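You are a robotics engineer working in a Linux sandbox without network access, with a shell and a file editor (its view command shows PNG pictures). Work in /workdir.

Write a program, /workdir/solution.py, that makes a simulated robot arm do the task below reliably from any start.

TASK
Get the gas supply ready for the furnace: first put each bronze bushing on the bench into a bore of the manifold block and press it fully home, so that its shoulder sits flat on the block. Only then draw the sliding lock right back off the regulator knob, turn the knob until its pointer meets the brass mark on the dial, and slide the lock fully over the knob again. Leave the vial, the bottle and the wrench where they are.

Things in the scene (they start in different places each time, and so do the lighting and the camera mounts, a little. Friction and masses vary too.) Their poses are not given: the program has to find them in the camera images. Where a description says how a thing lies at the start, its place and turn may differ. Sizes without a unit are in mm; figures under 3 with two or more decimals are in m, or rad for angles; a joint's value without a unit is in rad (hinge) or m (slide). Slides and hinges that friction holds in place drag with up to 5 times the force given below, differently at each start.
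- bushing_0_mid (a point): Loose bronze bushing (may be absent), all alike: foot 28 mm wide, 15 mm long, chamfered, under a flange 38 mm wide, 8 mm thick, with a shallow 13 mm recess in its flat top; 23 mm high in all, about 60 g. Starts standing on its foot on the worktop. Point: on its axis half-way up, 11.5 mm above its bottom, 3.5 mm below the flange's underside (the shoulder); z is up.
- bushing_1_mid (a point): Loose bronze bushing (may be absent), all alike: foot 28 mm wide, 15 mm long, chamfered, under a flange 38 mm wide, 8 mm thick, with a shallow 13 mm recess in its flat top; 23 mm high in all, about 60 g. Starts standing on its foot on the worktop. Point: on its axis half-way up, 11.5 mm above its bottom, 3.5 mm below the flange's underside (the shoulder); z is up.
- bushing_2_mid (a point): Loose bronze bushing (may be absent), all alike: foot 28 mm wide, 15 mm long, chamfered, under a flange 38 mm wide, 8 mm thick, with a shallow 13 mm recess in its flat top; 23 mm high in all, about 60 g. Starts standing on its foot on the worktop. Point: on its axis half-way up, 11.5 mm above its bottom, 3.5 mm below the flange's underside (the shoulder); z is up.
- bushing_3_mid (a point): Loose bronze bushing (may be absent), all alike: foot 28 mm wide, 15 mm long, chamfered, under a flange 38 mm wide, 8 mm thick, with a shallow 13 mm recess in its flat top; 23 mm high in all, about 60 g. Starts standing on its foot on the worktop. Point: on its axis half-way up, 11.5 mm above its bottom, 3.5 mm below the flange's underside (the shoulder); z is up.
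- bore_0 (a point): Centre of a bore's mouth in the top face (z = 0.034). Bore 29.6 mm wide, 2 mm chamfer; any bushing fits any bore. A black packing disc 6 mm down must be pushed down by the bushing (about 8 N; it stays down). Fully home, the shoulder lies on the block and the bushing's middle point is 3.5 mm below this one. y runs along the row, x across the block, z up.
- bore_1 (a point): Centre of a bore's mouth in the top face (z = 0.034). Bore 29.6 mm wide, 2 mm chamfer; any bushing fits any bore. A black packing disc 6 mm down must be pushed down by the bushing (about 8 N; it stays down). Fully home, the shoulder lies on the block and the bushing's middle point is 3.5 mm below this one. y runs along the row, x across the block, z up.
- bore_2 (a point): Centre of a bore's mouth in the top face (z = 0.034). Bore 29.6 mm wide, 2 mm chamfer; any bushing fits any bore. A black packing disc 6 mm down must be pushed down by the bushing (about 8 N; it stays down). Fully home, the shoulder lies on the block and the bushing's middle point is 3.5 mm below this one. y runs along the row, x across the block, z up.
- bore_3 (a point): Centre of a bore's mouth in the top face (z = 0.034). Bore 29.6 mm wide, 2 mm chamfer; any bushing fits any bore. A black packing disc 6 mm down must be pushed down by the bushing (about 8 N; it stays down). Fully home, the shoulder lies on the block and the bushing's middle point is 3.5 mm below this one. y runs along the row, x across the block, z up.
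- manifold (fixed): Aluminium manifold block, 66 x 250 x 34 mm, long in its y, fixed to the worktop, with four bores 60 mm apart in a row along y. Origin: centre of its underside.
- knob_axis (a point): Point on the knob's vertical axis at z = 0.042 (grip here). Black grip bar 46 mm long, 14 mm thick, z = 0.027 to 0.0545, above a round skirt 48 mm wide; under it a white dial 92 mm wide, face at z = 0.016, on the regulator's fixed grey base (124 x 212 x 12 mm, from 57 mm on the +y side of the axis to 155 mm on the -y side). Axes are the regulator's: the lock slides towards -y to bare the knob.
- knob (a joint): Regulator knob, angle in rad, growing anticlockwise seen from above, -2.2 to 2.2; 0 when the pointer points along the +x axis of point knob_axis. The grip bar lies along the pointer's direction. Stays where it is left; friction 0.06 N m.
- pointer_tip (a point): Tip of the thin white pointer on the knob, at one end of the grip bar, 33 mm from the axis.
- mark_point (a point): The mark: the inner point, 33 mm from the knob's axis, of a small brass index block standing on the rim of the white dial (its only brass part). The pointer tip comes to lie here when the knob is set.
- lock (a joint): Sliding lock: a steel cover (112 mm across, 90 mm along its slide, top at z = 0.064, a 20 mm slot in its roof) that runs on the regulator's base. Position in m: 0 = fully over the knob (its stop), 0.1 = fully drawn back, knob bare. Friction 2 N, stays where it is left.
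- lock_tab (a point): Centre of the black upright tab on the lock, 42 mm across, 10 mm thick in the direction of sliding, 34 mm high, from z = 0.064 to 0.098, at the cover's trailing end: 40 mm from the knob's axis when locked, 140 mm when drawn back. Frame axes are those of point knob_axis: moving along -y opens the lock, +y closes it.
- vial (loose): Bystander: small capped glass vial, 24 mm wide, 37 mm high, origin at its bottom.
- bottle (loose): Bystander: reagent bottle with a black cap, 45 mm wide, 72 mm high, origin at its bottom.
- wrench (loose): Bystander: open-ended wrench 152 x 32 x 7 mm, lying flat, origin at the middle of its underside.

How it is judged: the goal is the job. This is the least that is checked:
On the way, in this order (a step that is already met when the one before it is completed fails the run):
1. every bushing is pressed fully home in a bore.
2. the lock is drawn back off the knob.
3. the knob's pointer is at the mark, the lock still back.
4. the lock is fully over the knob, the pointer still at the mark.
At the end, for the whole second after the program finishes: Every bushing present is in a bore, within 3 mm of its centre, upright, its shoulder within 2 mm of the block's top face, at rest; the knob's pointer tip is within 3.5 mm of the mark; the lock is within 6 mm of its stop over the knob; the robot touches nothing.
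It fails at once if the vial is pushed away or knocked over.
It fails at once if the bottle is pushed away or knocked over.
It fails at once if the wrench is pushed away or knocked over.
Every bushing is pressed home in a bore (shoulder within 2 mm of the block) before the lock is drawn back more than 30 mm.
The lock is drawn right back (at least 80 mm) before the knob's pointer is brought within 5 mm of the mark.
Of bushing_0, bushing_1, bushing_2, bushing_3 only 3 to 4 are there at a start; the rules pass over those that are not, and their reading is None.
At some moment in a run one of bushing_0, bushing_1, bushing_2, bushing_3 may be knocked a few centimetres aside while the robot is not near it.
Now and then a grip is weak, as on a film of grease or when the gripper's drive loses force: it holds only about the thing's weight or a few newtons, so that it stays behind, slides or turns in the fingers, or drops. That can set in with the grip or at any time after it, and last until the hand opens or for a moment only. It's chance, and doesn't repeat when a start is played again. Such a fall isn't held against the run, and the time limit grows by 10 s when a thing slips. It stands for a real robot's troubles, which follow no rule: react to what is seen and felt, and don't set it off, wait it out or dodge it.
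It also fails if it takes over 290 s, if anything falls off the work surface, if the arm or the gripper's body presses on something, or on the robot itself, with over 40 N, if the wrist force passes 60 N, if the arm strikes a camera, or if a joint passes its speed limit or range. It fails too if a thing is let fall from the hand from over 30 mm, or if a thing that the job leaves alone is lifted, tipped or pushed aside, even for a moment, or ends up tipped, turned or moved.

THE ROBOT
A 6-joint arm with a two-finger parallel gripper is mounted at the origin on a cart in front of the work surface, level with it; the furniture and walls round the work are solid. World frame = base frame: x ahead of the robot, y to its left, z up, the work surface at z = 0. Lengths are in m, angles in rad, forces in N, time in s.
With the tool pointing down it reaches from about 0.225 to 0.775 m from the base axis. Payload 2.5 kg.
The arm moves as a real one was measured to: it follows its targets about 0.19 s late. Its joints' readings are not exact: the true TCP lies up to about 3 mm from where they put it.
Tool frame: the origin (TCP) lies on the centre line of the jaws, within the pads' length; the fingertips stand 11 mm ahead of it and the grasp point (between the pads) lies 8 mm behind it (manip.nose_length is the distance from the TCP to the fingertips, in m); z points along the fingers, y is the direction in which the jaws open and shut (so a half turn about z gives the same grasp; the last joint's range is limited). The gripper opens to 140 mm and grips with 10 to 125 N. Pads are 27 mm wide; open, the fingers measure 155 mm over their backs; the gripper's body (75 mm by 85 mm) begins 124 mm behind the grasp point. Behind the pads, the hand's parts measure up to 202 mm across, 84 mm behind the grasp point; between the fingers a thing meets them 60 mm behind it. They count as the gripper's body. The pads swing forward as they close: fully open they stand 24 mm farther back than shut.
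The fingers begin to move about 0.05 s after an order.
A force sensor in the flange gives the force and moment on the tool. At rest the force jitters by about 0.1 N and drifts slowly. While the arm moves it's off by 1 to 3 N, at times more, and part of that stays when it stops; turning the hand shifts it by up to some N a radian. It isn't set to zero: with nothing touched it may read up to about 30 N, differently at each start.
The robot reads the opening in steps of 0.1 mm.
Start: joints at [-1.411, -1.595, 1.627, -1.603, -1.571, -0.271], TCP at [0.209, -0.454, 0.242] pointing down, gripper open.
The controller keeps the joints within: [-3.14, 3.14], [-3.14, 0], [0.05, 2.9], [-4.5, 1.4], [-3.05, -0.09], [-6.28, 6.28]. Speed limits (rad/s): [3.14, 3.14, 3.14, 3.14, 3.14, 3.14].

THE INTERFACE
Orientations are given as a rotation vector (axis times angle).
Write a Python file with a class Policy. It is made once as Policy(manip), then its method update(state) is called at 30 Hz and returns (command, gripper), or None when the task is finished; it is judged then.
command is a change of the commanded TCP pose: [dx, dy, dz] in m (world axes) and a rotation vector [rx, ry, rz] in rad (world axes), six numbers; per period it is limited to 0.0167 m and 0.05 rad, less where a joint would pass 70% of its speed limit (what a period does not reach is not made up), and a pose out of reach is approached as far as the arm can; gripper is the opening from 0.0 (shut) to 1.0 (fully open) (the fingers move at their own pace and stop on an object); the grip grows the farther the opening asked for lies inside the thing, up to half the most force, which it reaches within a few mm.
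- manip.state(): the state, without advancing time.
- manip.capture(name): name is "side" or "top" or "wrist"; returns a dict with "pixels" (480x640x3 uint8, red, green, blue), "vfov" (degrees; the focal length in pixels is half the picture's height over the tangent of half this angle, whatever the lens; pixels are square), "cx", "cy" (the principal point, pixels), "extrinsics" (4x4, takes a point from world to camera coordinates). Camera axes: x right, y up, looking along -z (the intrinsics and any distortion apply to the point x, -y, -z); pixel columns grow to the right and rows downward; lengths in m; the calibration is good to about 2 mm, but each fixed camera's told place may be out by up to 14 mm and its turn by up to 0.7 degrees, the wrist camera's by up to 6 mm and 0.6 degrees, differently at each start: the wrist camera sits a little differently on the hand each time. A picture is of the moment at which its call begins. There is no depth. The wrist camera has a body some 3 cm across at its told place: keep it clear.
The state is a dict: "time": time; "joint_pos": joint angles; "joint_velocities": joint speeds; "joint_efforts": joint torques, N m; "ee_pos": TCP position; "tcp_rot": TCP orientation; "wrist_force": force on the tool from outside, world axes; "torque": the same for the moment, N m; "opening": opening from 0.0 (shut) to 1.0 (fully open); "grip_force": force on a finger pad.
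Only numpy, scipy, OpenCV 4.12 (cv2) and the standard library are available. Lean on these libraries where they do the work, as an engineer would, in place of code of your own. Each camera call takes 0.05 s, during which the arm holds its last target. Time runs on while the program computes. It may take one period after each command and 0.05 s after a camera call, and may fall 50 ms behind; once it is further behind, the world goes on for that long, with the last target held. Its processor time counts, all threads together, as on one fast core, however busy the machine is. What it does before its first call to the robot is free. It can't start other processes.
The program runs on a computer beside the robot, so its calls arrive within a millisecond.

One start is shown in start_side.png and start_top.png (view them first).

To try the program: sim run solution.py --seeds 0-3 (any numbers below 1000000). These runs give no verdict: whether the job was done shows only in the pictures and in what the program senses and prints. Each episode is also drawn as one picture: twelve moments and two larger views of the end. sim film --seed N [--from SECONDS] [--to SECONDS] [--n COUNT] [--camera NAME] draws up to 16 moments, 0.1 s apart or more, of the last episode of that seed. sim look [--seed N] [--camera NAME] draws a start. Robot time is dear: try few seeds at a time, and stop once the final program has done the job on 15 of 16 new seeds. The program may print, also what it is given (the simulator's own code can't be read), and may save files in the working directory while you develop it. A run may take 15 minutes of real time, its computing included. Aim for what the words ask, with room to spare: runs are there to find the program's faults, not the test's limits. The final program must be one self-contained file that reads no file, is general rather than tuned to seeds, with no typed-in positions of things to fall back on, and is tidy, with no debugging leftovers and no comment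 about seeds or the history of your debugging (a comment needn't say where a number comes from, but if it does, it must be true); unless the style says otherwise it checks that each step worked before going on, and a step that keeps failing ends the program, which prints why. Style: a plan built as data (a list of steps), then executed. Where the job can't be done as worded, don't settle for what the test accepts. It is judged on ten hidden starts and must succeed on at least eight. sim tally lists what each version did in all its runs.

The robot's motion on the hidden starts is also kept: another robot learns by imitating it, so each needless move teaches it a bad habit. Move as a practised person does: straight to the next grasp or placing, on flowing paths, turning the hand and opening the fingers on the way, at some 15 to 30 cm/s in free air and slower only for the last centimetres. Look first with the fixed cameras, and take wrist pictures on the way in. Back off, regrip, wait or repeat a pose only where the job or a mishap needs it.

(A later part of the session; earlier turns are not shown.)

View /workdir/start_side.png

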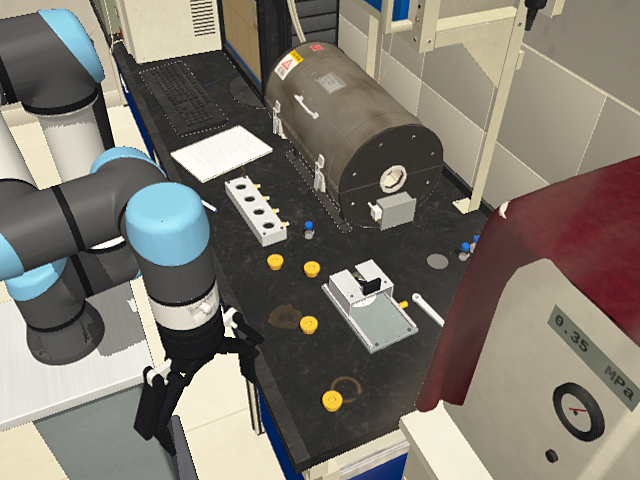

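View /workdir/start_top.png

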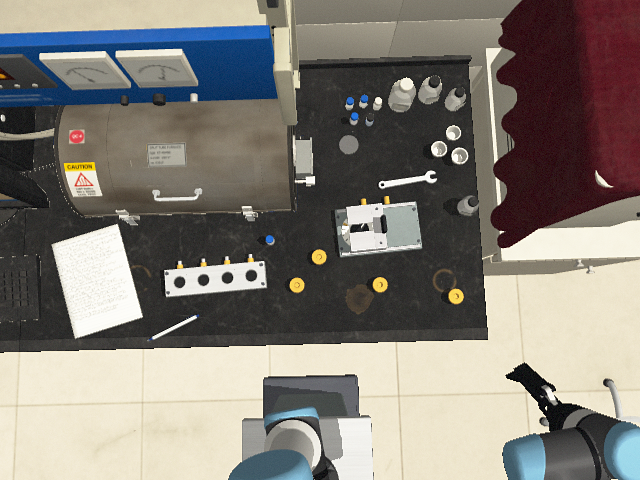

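```bash
cd /workdir; cat > a_head.py <<'E'
"""Seat the bushings in the manifold, then unlock, set and relock the regulator knob.

Scene   finds the things in the pictures; one Kalman filter holds their places and the cameras' mounting errors.
Room    knows what stands on the bench and shapes the hand's paths round it.
Hand    turns fingertip poses into commands.
Policy  builds the plan, a list of steps, and executes it; each step checks its result and is retried if it fails.

A pose is (x, y, z, yaw, lean) of the point between the fingertips. The wrist camera is on the side that yaw points
to, and lean tips the hand's body towards that side. Lengths are in m, angles in rad, forces in N.
"""
from collections import deque, namedtuple

import cv2
import numpy as np
from scipy.optimize import linear_sum_assignment
from scipy.spatial.transform import Rotation

cv2.setNumThreads(1)

# The things' sizes.
FLANGE_R, FOOT_R, SHOULDER_Z, BUSHING_H = 0.019, 0.014, 0.015, 0.023
BLOCK_HALF, BLOCK_H = (0.033, 0.125), 0.034
BORE_Y, BORE_R, BORE_CHAMFER, DISC_DEPTH = (-0.09, -0.03, 0.03, 0.09), 0.0148, 0.002, 0.006
BASE_X, BASE_Y, BASE_H = 0.062, (-0.155, 0.057), 0.012
COVER_HALF, COVER_H, LOCK_TRAVEL = (0.056, 0.045), 0.064, 0.1
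TAB_HALF, TAB_Y, TAB_TOP = (0.021, 0.005), -0.04, 0.098
DIAL_R, DIAL_Z, SKIRT_R, SKIRT_TOP, BAR_TOP, BAR_THICK, KNOB_RANGE = 0.046, 0.016, 0.024, 0.027, 0.0545, 0.014, 2.2
VIAL_R, VIAL_H, BOTTLE_R, BOTTLE_H = 0.012, 0.037, 0.0225, 0.072
# Details measured in the pictures: screw heads on the regulator's base and on the lock, the middle of the mark.
BASE_SCREWS = [(x, y, 0.013) for x in (-0.0415, 0.0415) for y in (-0.148, 0.05)]
COVER_SCREWS = [(x, -0.03, 0.0645) for x in (-0.043, 0.043)]
MARK_R, MARK_Z = 0.04, 0.022

PERIOD, FULL_OPENING = 1 / 30, 0.14
UP = np.array([0.0, 0.0, 1.0])


class Setback(Exception):
    """A step did not work; the message says why."""


def turn(yaw):
    c, s = np.cos(yaw), np.sin(yaw)
    return np.array([[c, -s, 0], [s, c, 0], [0, 0, 1]])


def placed(frame, points):
    """World coordinates of points given in a frame (x, y, yaw) on the bench."""
    return np.asarray(points, float) @ turn(frame[2]).T + (frame[0], frame[1], 0)


def local(frame, points):
    return (np.asarray(points, float) - (frame[0], frame[1], 0)) @ turn(frame[2])


def wrap(angle, span=2 * np.pi):
    return (angle + span / 2) % span - span / 2


def ease(u):
    u = np.clip(u, 0, 1)
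    return u * u * (3 - 2 * u)


def ring(radius, count=40):
    a = np.linspace(0, 2 * np.pi, count, endpoint=False)
    return radius * np.c_[np.cos(a), np.sin(a), 0 * a]


def box(half, low, high):
    return np.array([(x, y, z) for x in (-half[0], half[0]) for y in (-half[1], half[1]) for z in (low, high)])


E
cat > b_see.py <<'E'
# ---------------------------------------------------------------------------------------------------- seeing

Blob = namedtuple("Blob", "pixel area points")


class View:
    """One picture. `error` is the slice of the scene's state with the error of this camera's told pose."""

    def __init__(self, shot, error):
        self.pixels, self.error = shot["pixels"], error
        self.extrinsics = np.asarray(shot["extrinsics"], float)
        self.focal = len(self.pixels) / 2 / np.tan(np.radians(shot["vfov"]) / 2)
        self.centre = np.array([shot["cx"], shot["cy"]])
        self.red, self.green, self.blue = cv2.split(self.pixels.astype(np.float32))
        self.slopes = [cv2.Sobel(self.red, -1, dx, 1 - dx, scale=1 / 8) for dx in (1, 0)]

    def pose(self, x):
        error = x[self.error]
        twist = cv2.Rodrigues(error[3:])[0]
        return twist @ self.extrinsics[:3, :3], twist @ self.extrinsics[:3, 3] + error[:3]

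    def project(self, x, points):
        rotation, shift = self.pose(x)
        seen = points @ rotation.T + shift
        return self.centre + self.focal * seen[..., :2] * (-1, 1) / seen[..., 2:]

    def ray(self, x, pixels):
        rotation, shift = self.pose(x)
        across = (np.asarray(pixels, float) - self.centre) / self.focal * (1, -1)
        return -shift @ rotation, np.concatenate([across, -np.ones_like(across[..., :1])], -1) @ rotation

    def locate(self, x, pixels, height):
        """Where pixels lie if they show something at this height."""
        origin, direction = self.ray(x, pixels)
        return origin + direction * (height - origin[2]) / direction[..., 2:]

    def scale(self, x, point):
        """Pixels per metre on a level surface at this point."""
        origin, a, b = self.project(x, point + np.array([[0, 0, 0], [1e-3, 0, 0], [0, 1e-3, 0]]))
        return np.sqrt(abs(np.linalg.det([a - origin, b - origin]))) * 1e3

    def shows(self, pixel):
        return 0 < pixel[0] < self.pixels.shape[1] and 0 < pixel[1] < self.pixels.shape[0]

    def sample(self, x, points, image):
        return cv2.remap(image, self.project(x, points).astype(np.float32), None, cv2.INTER_LINEAR)

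    def blobs(self, mask, least):
        contours, _ = cv2.findContours(mask.astype(np.uint8), cv2.RETR_EXTERNAL, cv2.CHAIN_APPROX_NONE)
        found = [(cv2.moments(c), c[:, 0].astype(float)) for c in contours if len(c) > 4]
        return [Blob(np.array([m["m10"], m["m01"]]) / m["m00"], m["m00"] + len(c) / 2, c)
                for m, c in found if m["m00"] >= least]

    def brass(self):
        return (self.red - self.blue > 62) & (self.green > 0.6 * self.red)

    def match(self, outline, bright, reach):
        """Slide a convex outline (pixels) onto the picture's edges; `bright` if its inside is the lighter side.

        Returns the shift, its covariance, the share of the outline that lies on edges, and how much larger it looks.
        """
        hull = cv2.convexHull(outline.astype(np.float32))[:, 0].astype(float)
        sides = np.roll(hull, -1, 0) - hull
        lengths = np.linalg.norm(sides, axis=1)
        ends = np.cumsum(lengths)
        along = (np.arange(48) + 0.5) / 48 * ends[-1]
        side = np.searchsorted(ends, along)
        tangents = sides[side] / lengths[side, None]
        points = hull[side] + tangents * (along - ends[side] + lengths[side])[:, None]
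        normals = tangents[:, ::-1] * (1, -1)

        def contrast(places, n):
            gx, gy = (cv2.remap(g, places.astype(np.float32), None, cv2.INTER_LINEAR) for g in self.slopes)
            return np.maximum((gx * n[..., 0] + gy * n[..., 1]) * (-1 if bright else 1), 0)

        steps = np.arange(-int(reach), int(reach) + 1)
        shifts = np.stack(np.meshgrid(steps, steps), -1).reshape(-1, 1, 2)
        found = contrast(points[::2] + shifts, normals[::2])
        shift = shifts[np.argmax((found / (found + 15)).sum(1)), 0].astype(float)
        offsets, design = np.arange(-2.5, 2.6, 0.5), np.c_[normals, np.ones(len(normals))]
        for _ in range(2):
            found = contrast(points[:, None] + shift + normals[:, None] * offsets[:, None], normals[:, None])
            peak = np.maximum(found - 0.6 * found.max(1, keepdims=True), 0)
            edge = peak @ offsets / (peak.sum(1) + 1e-9)
            usable = (found.max(1) > 6) & (abs(offsets[found.argmax(1)]) < 2.5)
            weights = usable * 1.0
            for _ in range(4):
                spread = np.linalg.inv(design.T @ (design * weights[:, None]) + np.diag([0.01, 0.01, 0.5]))
                fit = spread @ design.T @ (weights * edge)
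                weights = usable / (1 + ((edge - design @ fit) / 0.5) ** 4)
            shift += fit[:2]
        return shift, spread[:2, :2] + 0.35 ** 2 * np.eye(2), weights.mean(), fit[2]


class Bushing:
    def __init__(self, slot):
        self.slot = slot            # its x and y in the scene's state
        self.status = "loose"       # or "held", "lost", "seated"
        self.floor = 0.0            # height of what it stands on
        self.bore = None            # the bore it is seated in
        self.seen = -np.inf         # when the wrist camera last confirmed it
        self.moves = 0              # how often it has turned up somewhere else


class Scene:
    """What the cameras tell about the bench."""

    CAMERAS = {"wrist": slice(0, 6), "top": slice(6, 12)}
    BLOCK, REGULATOR, LOCK = slice(12, 15), slice(15, 18), slice(18, 19)

    def __init__(self, manip):
        self.manip = manip
        self.x = np.zeros(19 + 2 * len(BORE_Y))
        self.cov = np.diag(np.r_[np.repeat([0.0035, 0.006, 0.008, 0.007], 3), np.zeros(len(self.x) - 12)] ** 2)
        self.bushings, self.bystanders = [], []
        self.overview = None
        self.linked = False         # whether the two cameras have seen something in common
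        self.bores_seen = self.lock_seen = -np.inf
        self.lock_held = False

    def capture(self, name):
        return View(self.manip.capture(name), self.CAMERAS[name])

    # Places, as functions of the state.

    def bore(self, index, x=None, z=BLOCK_H):
        return placed((self.x if x is None else x)[self.BLOCK], (0, BORE_Y[index], z))

    def on_regulator(self, points, x=None):
        return placed((self.x if x is None else x)[self.REGULATOR], points)

    def on_lock(self, points, x=None):
        x = self.x if x is None else x
        return self.on_regulator(np.asarray(points) - (0, x[self.LOCK][0], 0), x)

    def top_of(self, bushing, x=None):
        return np.r_[(self.x if x is None else x)[bushing.slot], bushing.floor + BUSHING_H]

    @property
    def lock(self):
        return self.x[self.LOCK][0]

    @property
    def heading(self):
        return self.x[self.REGULATOR][2]

    # The filter.

    def reset(self, slot, value, sigma):
        self.x[slot] = value
        self.cov[slot, :] = self.cov[:, slot] = 0
        self.cov[slot, slot] = np.diag(np.broadcast_to(sigma, self.x[slot].shape) ** 2)

    def expect(self, view, place):
        """The pixel at which place(state) should appear, and its derivative by the state."""
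        pixel = view.project(self.x, place(self.x))
        jacobian = np.zeros((2, len(self.x)))
        for i in np.r_[view.error, 12:len(self.x)]:
            x = self.x.copy()
            x[i] += 1e-5
            point = place(x)
            if i < 12 or (point != place(self.x)).any():
                jacobian[:, i] = (view.project(x, point) - pixel) / 1e-5
        return pixel, jacobian

    def fuse(self, jacobian, miss, noise):
        """Take in a measurement, unless it contradicts what is known."""
        total = np.linalg.inv(jacobian @ self.cov @ jacobian.T + noise)
        if miss @ total @ miss > 25:
            return False
        gain = self.cov @ jacobian.T @ total
        self.x += gain @ miss
        self.cov -= gain @ jacobian @ self.cov
        self.cov = (self.cov + self.cov.T) / 2
        return True

    def track(self, view, place, shape, bright, most, share=0.7, blur=0.0):
        """Look for an outline, `shape` about `place`, within `most` pixels of where it is expected."""
        if not view.shows(view.project(self.x, place(self.x))):
            return False
        _, jacobian = self.expect(view, place)
        reach = 2 + 3 * np.sqrt(np.linalg.eigvalsh(jacobian @ self.cov @ jacobian.T)[1])
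        if reach > most:
            return False
        shift, noise, found, growth = view.match(view.project(self.x, place(self.x) + shape), bright, reach)
        return found > share and abs(growth) < 1.5 and self.fuse(jacobian, shift, noise + blur ** 2 * np.eye(2))

    # The first look.

    def survey(self):
        """Find everything in a picture from above."""
        view = self.overview = self.capture("top")
        self.reset(self.BLOCK, self.find_slab(view, BLOCK_HALF, BLOCK_H, BORE_Y, "manifold"), (0.03, 0.03, 0.1))
        half = (BASE_X, (BASE_Y[1] - BASE_Y[0]) / 2)
        middle = self.find_slab(view, half, 2 * BASE_H, (), "regulator")
        # The black knob shows through the lock's slot at one end of the base.
        line = np.array([[(0, y, BAR_TOP) for y in side * np.linspace(0.03, 0.065, 15)] for side in (1, -1)])
        if np.argmin(view.sample(self.x, placed(middle, line), view.green).mean(1)):
            middle[2] += np.pi
        middle[2] = wrap(middle[2])
        axis = placed(middle, (0, -np.mean(BASE_Y), 0))
        self.reset(self.REGULATOR, (axis[0], axis[1], middle[2]), (0.03, 0.03, 0.1))
        self.reset(self.LOCK, 0.012, 0.012)
        self.tie(view, self.BLOCK, BLOCK_H)
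        self.tie(view, self.REGULATOR, BASE_H)
        self.see_bores(view)
        self.see_base(view)
        self.see_lock(view)
        for point, pixel, _ in self.standing(view)[:len(BORE_Y)]:
            first = 19 + 2 * len(self.bushings)
            self.bushings.append(Bushing(slice(first, first + 2)))
            self.relocate(view, self.bushings[-1], point, pixel)
        if not self.bushings:
            raise Setback("no bushing is to be seen on the bench")
        self.find_bystanders(view)

    def tie(self, view, slot, height):
        """Record that a thing's rough place was read off this view, and so shares the camera's error."""
        _, jacobian = self.expect(view, lambda x: np.r_[x[slot][:2], height])
        self.fuse(jacobian, np.zeros(2), 1.5 ** 2 * np.eye(2))

    def find_slab(self, view, half, height, holes, name):
        """The frame of a light rectangle with dark holes on the dark bench, by template matching within reach."""
        cell, margin, low = 0.004, 0.012, np.array([0.25, -0.6])
        grid = np.stack(np.meshgrid(np.arange(165), np.arange(290), indexing="ij"), -1) * cell + low
        plan = view.sample(self.x, np.dstack([grid, np.full(grid.shape[:2], height)]), view.green)
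        plan = np.clip((plan - 70) / 50, 0, 1)
        size = int(np.hypot(half[0] + margin, half[1] + margin) / cell)
        steps = np.arange(-size, size + 1) * cell
        cells = np.stack(np.meshgrid(steps, steps, [0], indexing="ij"), -1)[:, :, 0]
        plan = cv2.copyMakeBorder(plan, *[size] * 4, cv2.BORDER_CONSTANT, value=0.5)

        def fit(yaw):
            inside = local((0, 0, yaw), cells)[..., :2]
            outside = (abs(inside) - half).max(-1)
            face = np.clip(0.5 - outside / cell, 0, 1)
            border = np.clip(0.5 - (outside - margin) / cell, 0, 1) - face
            bored = sum((np.linalg.norm(inside - (0, y), axis=-1) < BORE_R for y in holes), np.zeros_like(face))
            dark = border / border.sum() + bored / max(bored.sum(), 1)
            template = (face - bored) / (face - bored).sum() - dark / dark.sum()
            _, score, _, (j, i) = cv2.minMaxLoc(cv2.matchTemplate(plan, template.astype(np.float32), cv2.TM_CCORR))
            return score, *grid[i, j], yaw

        best = max(map(fit, np.radians(np.arange(-90, 90, 9))))
        best = max(map(fit, best[3] + np.radians([-4, -2, 0, 2, 4])))
        if best[0] < 0.55:
            raise Setback(f"the {name} is not to be seen")
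        return np.array(best[1:])

    def find_bystanders(self, view):
        """Vials by their blue caps, bottles as compact grey patches: (pixel, its height, radius, top)."""
        scale = view.scale(self.x, self.bore(0))
        for blob in view.blobs(view.blue - view.red > 70, (0.008 * scale) ** 2):
            if blob.area < (0.04 * scale) ** 2:
                self.bystanders.append((blob.pixel, VIAL_H, VIAL_R, VIAL_H))
        bench = np.median(view.sample(self.x, self.bore(0, z=0) + ring(0.1)[None], view.green))
        grey = ((view.green > bench + 22) & (view.red - view.blue < 25)).astype(np.uint8)
        core = cv2.getStructuringElement(cv2.MORPH_ELLIPSE, (int(0.022 * scale) | 1,) * 2)
        for blob in view.blobs(cv2.morphologyEx(grey, cv2.MORPH_OPEN, core), (0.025 * scale) ** 2):
            point = view.locate(self.x, blob.pixel, BOTTLE_H / 3)
            if blob.area < (0.07 * scale) ** 2 and self.floor_at(point, 0.01) == 0:
                self.bystanders.append((blob.pixel, BOTTLE_H / 3, BOTTLE_R + 0.004, BOTTLE_H))

    def floor_at(self, point, margin=0.0):
        """Height of the surface under a point."""
        if (abs(local(self.x[self.BLOCK], point)[:2]) < np.add(BLOCK_HALF, margin)).all():
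            return BLOCK_H
        x, y, _ = local(self.x[self.REGULATOR], point)
        if abs(x) < COVER_HALF[0] + margin and abs(y + self.lock) < COVER_HALF[1] + margin:
            return COVER_H
        return BASE_H if abs(x) < BASE_X + margin and BASE_Y[0] - margin < y < BASE_Y[1] + margin else 0.0

    # Later looks.

    def glance(self, now):
        """Take a wrist picture and refine everything that it shows."""
        if not self.linked:
            self.see_bushings(self.capture("top"))
        view = self.capture("wrist")
        # The arm's own error changes from place to place, so older pictures count a little less.
        drifting = np.r_[0:3, 12:14, 15:17, 19:len(self.x)]
        self.cov[drifting, drifting] += 0.00005 ** 2
        for bushing in self.see_bushings(view):
            bushing.seen, self.linked = now, True
        if self.see_bores(view):
            self.bores_seen = now
        for screw in BASE_SCREWS:
            self.track(view, lambda x: self.on_regulator(screw, x), ring(0.0036), False, 9, 0.8, 0.3)
        if not self.lock_held and self.see_lock(view):
            self.lock_seen = now
        return view

    def see_bores(self, view):
        empty = set(range(len(BORE_Y))) - {b.bore for b in self.bushings}
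        return sum(self.track(view, lambda x: self.bore(i, x, BLOCK_H - BORE_CHAMFER), ring(BORE_R), False, 28)
                   for i in empty)

    def see_base(self, view):
        """Each end of the regulator's base, from its corners and the stretch of its sides next to them."""
        for end, other in (BASE_Y, BASE_Y[::-1]):
            shape = box((BASE_X, 0.03), 0, 0) @ turn(self.heading).T
            middle = (0, end + 0.03 * np.sign(other - end), BASE_H)
            self.track(view, lambda x: self.on_regulator(middle, x), shape, True, 20, 0.35, 0.4)

    def see_lock(self, view):
        half = (TAB_TOP - COVER_H) / 2
        shape = box(TAB_HALF, -half, half) @ turn(self.heading).T
        seen = self.track(view, lambda x: self.on_lock((0, TAB_Y, COVER_H + half), x), shape, False, 28, 0.55, 0.6)
        if view.error == self.CAMERAS["wrist"]:
            for screw in COVER_SCREWS:
                seen |= self.track(view, lambda x: self.on_lock(screw, x), ring(0.0027), False, 9, 0.8, 0.3)
        return seen

    def standing(self, view):
        """Bushings that stand on the bench, best first: (point on top, its pixel, the pixel's covariance)."""
        found = []
        for blob in view.blobs(view.brass(), 60):
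            point = view.locate(self.x, blob.pixel, BUSHING_H)
            size = blob.area / (np.pi * (FLANGE_R * view.scale(self.x, point)) ** 2)
            if 0.6 < size < 1.5 and self.floor_at(point, 0.005) == 0 and np.hypot(*point[:2]) < 0.8:
                shift, noise, share, growth = view.match(view.project(self.x, point + ring(FLANGE_R)), True, 6)
                if share > 0.7 and abs(growth) < 1.2:
                    pixel = blob.pixel + shift
                    found.append((share, view.locate(self.x, pixel, BUSHING_H), pixel, noise))
        return [f[1:] for f in sorted(found, key=lambda f: -f[0])]

    def relocate(self, view, bushing, point, pixel):
        self.reset(bushing.slot, point[:2], 0.05)
        expected, jacobian = self.expect(view, lambda x: self.top_of(bushing, x))
        self.fuse(jacobian, pixel - expected, 0.25 * np.eye(2))
        bushing.moves += 1

    def see_bushings(self, view):
        """Match the bushings in a picture with the loose ones, following any that has been knocked aside."""
        loose = [b for b in self.bushings if b.status == "loose" and b.floor == 0]
        found = self.standing(view)
        if not loose or not found:
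            return []
        apart = np.array([[np.linalg.norm(f[0] - self.top_of(b)) for f in found] for b in loose])
        seen = []
        for i, j in zip(*linear_sum_assignment(np.sqrt(apart))):
            bushing, (point, pixel, noise) = loose[i], found[j]
            if apart[i, j] < 0.12:
                expected, jacobian = self.expect(view, lambda x: self.top_of(bushing, x))
                if not self.fuse(jacobian, pixel - expected, noise):
                    self.relocate(view, bushing, point, pixel)
                seen.append(bushing)
        return seen

    def flange_near(self, view, point, reach):
        """The centre of a bushing's top near `point` and at its height, or None if there is none."""
        shift, _, share, growth = view.match(view.project(self.x, point + ring(FLANGE_R)), True, reach)
        pixel = view.project(self.x, point) + shift
        if share < 0.4 or abs(growth) > 1.8 or cv2.getRectSubPix(view.brass().astype(np.float32), (21, 21), tuple(pixel)).mean() < 0.6:
            return None
        return view.locate(self.x, pixel, point[2])

    def read_dial(self, view):
        """The angles of the pointer and of the mark in the regulator's frame; None for one that is hidden."""
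        self.track(view, lambda x: self.on_regulator((0, 0, DIAL_Z), x), ring(DIAL_R), True, 9, 0.45, 0.3)
        angles = np.radians(np.arange(-180, 180))
        along, across = np.c_[np.cos(angles), np.sin(angles), 0 * angles], np.c_[-np.sin(angles), np.cos(angles), 0 * angles]

        def strip(radii, offset, z, image):
            points = along[:, None] * radii[:, None] + across[:, None] * offset + z * UP
            return view.sample(self.x, self.on_regulator(points), image)

        def peak(score, least):
            if score.max() < least:
                return None
            near = wrap(angles - angles[score.argmax()])
            weights = np.maximum(score - 0.5 * score.max(), 0) * (abs(near) < 0.35)
            return wrap(angles[score.argmax()] + near @ weights / weights.sum())

        # The pointer's end of the black bar bears a white line.
        line, left, right = (strip(np.linspace(0.01, 0.02, 8), o, BAR_TOP, view.green) for o in (0, 0.0045, -0.0045))
        pointer = peak(np.maximum(line - np.maximum(left, right), 0).mean(1), 50)
        warmth = (view.red - view.blue) / (view.red + 20)
        mark = peak(np.maximum(strip(MARK_R + np.linspace(-0.004, 0.004, 7), 0, MARK_Z, warmth) - 0.25, 0).mean(1), 0.12)
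        return pointer, mark


E
cat > tv.py <<'E'
import pickle,time,numpy as np,cv2
exec(open('a_head.py').read()+open('b_see.py').read())
np.set_printoptions(precision=4,suppress=True,linewidth=160)
log,pics=pickle.load(open('d/p1.pkl','rb'))
class M:
    def capture(s,n): return s.top if n=='top' else s.w
m=M(); m.top=pics[0]; s=Scene(m); t=time.process_time(); s.survey(); print(time.process_time()-t, s.x[12:])
for i,p in enumerate(pics):
    if p['name']=='wrist':
        m.w=p; t=time.process_time(); v=s.glance(i); print(i,round(time.process_time()-t,3),s.x[:3],s.x[12:19],[b.seen for b in s.bushings],s.bores_seen,s.lock_seen,s.read_dial(v))
print(np.sqrt(np.diag(s.cov)))
out=[]
for k in range(48):
    m.top=dict(pics[0]); m.top['pixels']=cv2.imread(f'L/t{k}.png')[...,::-1].copy(); s=Scene(m); im=m.top['pixels'][...,::-1].copy()
    try: s.survey()
    except Setback as e: print(k,e)
    v=s.overview
    def poly(P,c): cv2.polylines(im,[(cv2.convexHull(v.project(s.x,P).astype('f4'))*16).astype(int)],True,c,1,cv2.LINE_AA,4)
    for i in range(4): poly(s.bore(i)+ring(BORE_R),(0,0,255))
    poly(s.on_regulator(box((.062,.106),.012,.012)-(0,.049,0)),(0,0,255)); poly(s.on_lock(box(TAB_HALF,.064,.098)+(0,TAB_Y,0)),(0,255,0))
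    for b in s.bushings: poly(s.top_of(b)+ring(.025),(255,0,255))
    for px,h,r,_ in s.bystanders: poly(v.locate(s.x,px,h)+ring(r),(255,255,0))
    out.append(im[130:350,120:500]); print(k,len(s.bushings),s.x[12:19],np.sqrt(np.diag(s.cov))[[14,17,18]])
for k in range(2): cv2.imwrite(f'm{k}.png',np.vstack([np.hstack(out[24*k+4*r:24*k+4*r+4]) for r in range(6)]))
E
python3 tv.py
```

View /workdir/m0.png

View /workdir/m1.png

```text
0.16072857899999993 [ 0.5951  0.1888 -0.137   0.5041 -0.1219 -0.0026  0.0191  0.3858 -0.2437  0.4888 -0.3256  0.4351 -0.0192  0.      0.    ]
2 0.037 [-0.0002  0.0008 -0.001 ] [ 0.5979  0.1847 -0.1323  0.508  -0.1262  0.0024  0.0203] [2, 2, -inf] -inf 2 (None, None)
3 0.056 [ 0.0005  0.0024 -0.0007] [ 0.598   0.1878 -0.1324  0.5081 -0.1231  0.0029  0.0202] [2, 3, -inf] -inf 3 (np.float64(-1.1109339136091507), None)
4 0.021 [ 0.0007  0.0032 -0.0004] [ 0.5977  0.1892 -0.1323  0.5078 -0.1218  0.003   0.0203] [2, 4, -inf] -inf 4 (None, None)
5 0.022 [ 0.0004  0.0036 -0.0003] [ 0.5969  0.1894 -0.1316  0.5072 -0.1215  0.0043  0.0203] [2, 5, -inf] -inf 5 (np.float64(-1.118532712708062), None)
6 0.027 [ 0.0002  0.0035 -0.0019] [ 0.5956  0.1909 -0.1293  0.5065 -0.1213  0.0065  0.0199] [6, 6, 6] -inf 5 (None, None)
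7 0.026 [ 0.0005  0.0029 -0.002 ] [ 0.5949  0.1908 -0.1284  0.5061 -0.1216  0.0076  0.02  ] [7, 7, 6] -inf 7 (None, None)
8 0.035 [ 0.0007  0.0027 -0.0021] [ 0.5947  0.1907 -0.1281  0.506  -0.1218  0.0083  0.0201] [8, 8, 8] -inf 8 (None, None)
9 0.041 [ 0.0007  0.0027 -0.0019] [ 0.5947  0.1906 -0.1282  0.506  -0.1218  0.0083  0.0202] [9, 8, 9] -inf 9 (None, None)
10 0.026 [ 0.0006  0.0038 -0.0014] [ 0.5954  0.1901 -0.1293  0.5064 -0.122   0.0068  0.0202] [9, 8, 10] -inf 10 (np.float64(-1.1192536801213406), None)
11 0.026 [ 0.0006  0.0032 -0.0011] [ 0.5953  0.1901 -0.1292  0.5064 -0.1221  0.007   0.0203] [9, 8, 11] -inf 11 (None, None)
12 0.025 [ 0.0006  0.0032 -0.0011] [ 0.5953  0.1901 -0.1292  0.5064 -0.1221  0.007   0.0203] [9, 8, 12] -inf 11 (None, None)
13 0.023 [ 0.0006  0.0032 -0.0011] [ 0.5953  0.1901 -0.1291  0.5064 -0.1222  0.007   0.0203] [9, 8, 13] -inf 13 (np.float64(-1.1188012489786012), None)
14 0.02 [ 0.0005  0.0031 -0.001 ] [ 0.5954  0.1909 -0.1285  0.5063 -0.1222  0.0074  0.0202] [9, 8, 14] 14 13 (np.float64(-1.1372824110220048), np.float64(0.19545594106897202))
15 0.019 [ 0.0005  0.0031 -0.001 ] [ 0.5954  0.1909 -0.1284  0.5062 -0.1223  0.0076  0.0202] [9, 8, 15] 15 13 (np.float64(-1.1429068068776163), np.float64(0.19610179092146174))
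16 0.013 [ 0.0005  0.0031 -0.001 ] [ 0.5953  0.1911 -0.128   0.5062 -0.1223  0.0076  0.0202] [9, 8, 15] 16 13 (None, None)
17 0.026 [ 0.0004  0.0027 -0.0011] [ 0.5952  0.1911 -0.1278  0.5061 -0.1222  0.0078  0.0201] [9, 8, 17] 17 17 (np.float64(-1.1520857141429306), np.float64(0.19276194657712686))
18 0.037 [ 0.0002  0.0027 -0.0007] [ 0.5952  0.1911 -0.1276  0.5061 -0.1222  0.0077  0.0201] [18, 18, 18] 18 18 (np.float64(-1.1330406363703043), None)
21 0.032 [ 0.0004  0.0026 -0.0007] [ 0.595   0.1911 -0.1275  0.5061 -0.1221  0.008   0.0201] [21, 21, 21] 21 21 (np.float64(-1.1110350087544596), None)
22 0.029 [ 0.0006  0.0025 -0.0009] [ 0.595   0.1911 -0.1275  0.5061 -0.1221  0.0082  0.02  ] [22, 22, 22] 21 22 (np.float64(-1.1082278749164), None)
23 0.019 [ 0.0005  0.0025 -0.0007] [ 0.5949  0.1911 -0.1275  0.5061 -0.1222  0.0083  0.02  ] [22, 22, 23] 21 22 (np.float64(-1.1112540079415214), np.float64(0.18460189371786528))
24 0.011 [ 0.0005  0.0025 -0.0007] [ 0.5949  0.1911 -0.1275  0.5061 -0.1222  0.0083  0.02  ] [22, 22, 24] 21 22 (None, None)
[0.0003 0.0003 0.0002 0.0007 0.0005 0.0004 0.0058 0.0061 0.0021 0.0044 0.0041 0.0015 0.0003 0.0003 0.0019 0.0002 0.0002 0.0008 0.0001 0.0002 0.0002 0.0002
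 0.0002 0.0002 0.0002 0.0002 0.0002]
0 4 [ 0.5086  0.2459 -0.3212  0.5911 -0.2289 -0.3569  0.0023] [0.0102 0.0161 0.0021]
1 3 [ 0.5629  0.1822  0.2629  0.6542 -0.0808 -0.2202  0.0147] [0.0105 0.0162 0.0021]
2 4 [ 0.5409  0.267  -0.2423  0.6205 -0.1108  0.1774  0.0127] [0.0104 0.0161 0.0021]
3 4 [ 0.5138  0.201   0.0379  0.6811 -0.083  -0.3742  0.0115] [0.0103 0.0162 0.0021]
4 4 [ 0.5474  0.2116 -0.2489  0.5523 -0.1721 -0.3351  0.0156] [0.0103 0.0164 0.0021]
5 3 [ 0.5951  0.1888 -0.137   0.5041 -0.1219 -0.0026  0.0191] [0.0104 0.0156 0.0021]
6 4 [ 0.5827  0.2801 -0.1221  0.5876 -0.0003  0.3895  0.0172] [0.0104 0.0159 0.0021]
7 3 [ 0.5695  0.2683 -0.1732  0.6589 -0.1187 -0.2591  0.0102] [0.0103 0.0161 0.0021]
8 3 [ 0.5613  0.3031  0.1734  0.5322 -0.2095 -0.3586  0.0038] [0.0104 0.0156 0.0021]
9 3 [ 0.5886  0.2597  0.1309  0.609  -0.0876  0.2512  0.0145] [0.0105 0.0167 0.0021]
10 4 [ 0.5322  0.273  -0.2094  0.6394 -0.1578 -0.2831  0.0149] [0.0103 0.0161 0.0021]
11 3 [ 0.5083  0.2548 -0.3163  0.5048 -0.1531 -0.4959  0.0051] [0.0103 0.0155 0.002 ]
12 4 [ 0.5328  0.2407 -0.2466  0.638  -0.1031  0.2711  0.0049] [0.0103 0.0163 0.0021]
13 4 [ 0.5534  0.2275 -0.1503  0.6105 -0.1654 -0.6754  0.0073] [0.0103 0.0159 0.0021]
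14 4 [ 0.5551  0.2167  0.2176  0.575  -0.1095  0.0766  0.0125] [0.0104 0.016  0.0021]
15 3 [ 0.4874  0.214  -0.292   0.6614 -0.1462  0.2416  0.0172] [0.0102 0.0167 0.0021]
16 3 [ 0.5424  0.1955 -0.1139  0.664  -0.0729 -0.0902  0.0125] [0.0104 0.0163 0.0021]
17 3 [ 0.4979  0.1845 -0.0848  0.6461 -0.0677 -0.0939  0.0198] [0.0103 0.0162 0.0021]
18 4 [ 0.5232  0.2276 -0.2683  0.6224 -0.1552  0.1378  0.0161] [0.0103 0.0165 0.0021]
19 4 [ 0.5602  0.3016 -0.269   0.6606 -0.1522  0.0081  0.0103] [0.0104 0.0169 0.0021]
20 3 [ 0.5662  0.2948  0.0078  0.5702 -0.0782  0.2407  0.0021] [0.0104 0.0265 0.0023]
21 3 [ 0.5657  0.1839 -0.2971  0.6356 -0.1525  0.0939  0.0037] [0.0104 0.0161 0.0021]
22 4 [ 0.5779  0.1989  0.0533  0.5004 -0.1382  0.059   0.0074] [0.0105 0.0155 0.0021]
23 3 [ 0.5915  0.2823 -0.2849  0.5185 -0.0275 -0.1433  0.011 ] [0.0103 0.0156 0.0021]
24 3 [ 0.5338  0.1867 -0.023   0.6478 -0.1353 -0.5087  0.0022] [0.0104 0.0159 0.0021]
25 4 [ 0.4716  0.1373 -0.1225  0.6482 -0.1396 -0.1903  0.017 ] [0.0103 0.0175 0.0021]
26 4 [ 0.5435  0.2372  0.1072  0.5428 -0.0087  0.0107  0.0107] [0.0104 0.0156 0.0021]
27 3 [ 0.5672  0.2521 -0.1522  0.6478 -0.1253  0.196   0.0181] [0.0104 0.0164 0.0021]
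28 3 [ 0.5677  0.2161 -0.2819  0.6181 -0.0988 -0.0753  0.0002] [0.0103 0.0158 0.0021]
29 3 [ 0.5707  0.2591 -0.1663  0.6338 -0.1808  0.0719  0.0171] [0.0104 0.016  0.0021]
30 4 [ 0.6008  0.2255  0.0144  0.6953 -0.0996 -0.2339  0.0072] [0.0105 0.0164 0.0021]
31 3 [ 0.5096  0.1936 -0.0461  0.6134 -0.1787  0.1924  0.0051] [0.0103 0.0161 0.0021]
32 4 [ 0.4977  0.2688 -0.1272  0.5661 -0.154   0.1586  0.0183] [0.0102 0.0156 0.0021]
33 3 [ 0.5178  0.2328 -0.1659  0.6483 -0.1201  0.2355  0.0057] [0.0103 0.016  0.0021]
34 3 [ 0.5197  0.2819  0.0937  0.595  -0.1137  0.0011  0.0017] [0.0103 0.0163 0.0021]
35 4 [ 0.5749  0.1848  0.2379  0.6398 -0.0873  0.6571  0.0083] [0.0104 0.0157 0.0022]
36 4 [ 0.5573  0.247  -0.0765  0.589  -0.2319 -0.3545  0.0171] [0.0104 0.016  0.0021]
37 3 [ 0.5442  0.1674  0.0791  0.5972 -0.2057 -0.2134  0.0034] [0.0104 0.0157 0.0021]
38 3 [ 0.5371  0.1231  0.0539  0.4589 -0.1133  0.2961  0.0126] [0.0104 0.0153 0.0021]
39 4 [ 0.5187  0.2228 -0.1265  0.5076 -0.1187  0.2149  0.0044] [0.0103 0.0154 0.0021]
40 3 [ 0.5282  0.2366 -0.3146  0.5488 -0.213   0.0938 -0.0005] [0.0103 0.0158 0.0021]
41 4 [ 0.4909  0.2157  0.1656  0.6092 -0.1108  0.0279  0.0069] [0.0103 0.0161 0.0021]
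42 4 [ 0.53    0.2776  0.0642  0.5114 -0.0476  0.1511  0.015 ] [0.0103 0.0157 0.0021]
43 4 [ 0.5077  0.1851  0.2004  0.5844 -0.2158  0.1686  0.0051] [0.0104 0.0156 0.0021]
44 4 [ 0.5513  0.1555  0.2684  0.6134 -0.1057  0.3296  0.0171] [0.0104 0.0161 0.0021]
45 4 [ 0.5091  0.2244  0.173   0.593  -0.1071 -0.1618  0.0099] [0.0104 0.0159 0.0021]
46 4 [ 0.6051  0.1342  0.063   0.5969 -0.0861 -0.0189 -0.0009] [0.0105 0.0156 0.0021]
47 3 [ 0.5831  0.1544 -0.2318  0.5966 -0.1974 -0.2669  0.015 ] [0.0103 0.0158 0.0021]
```

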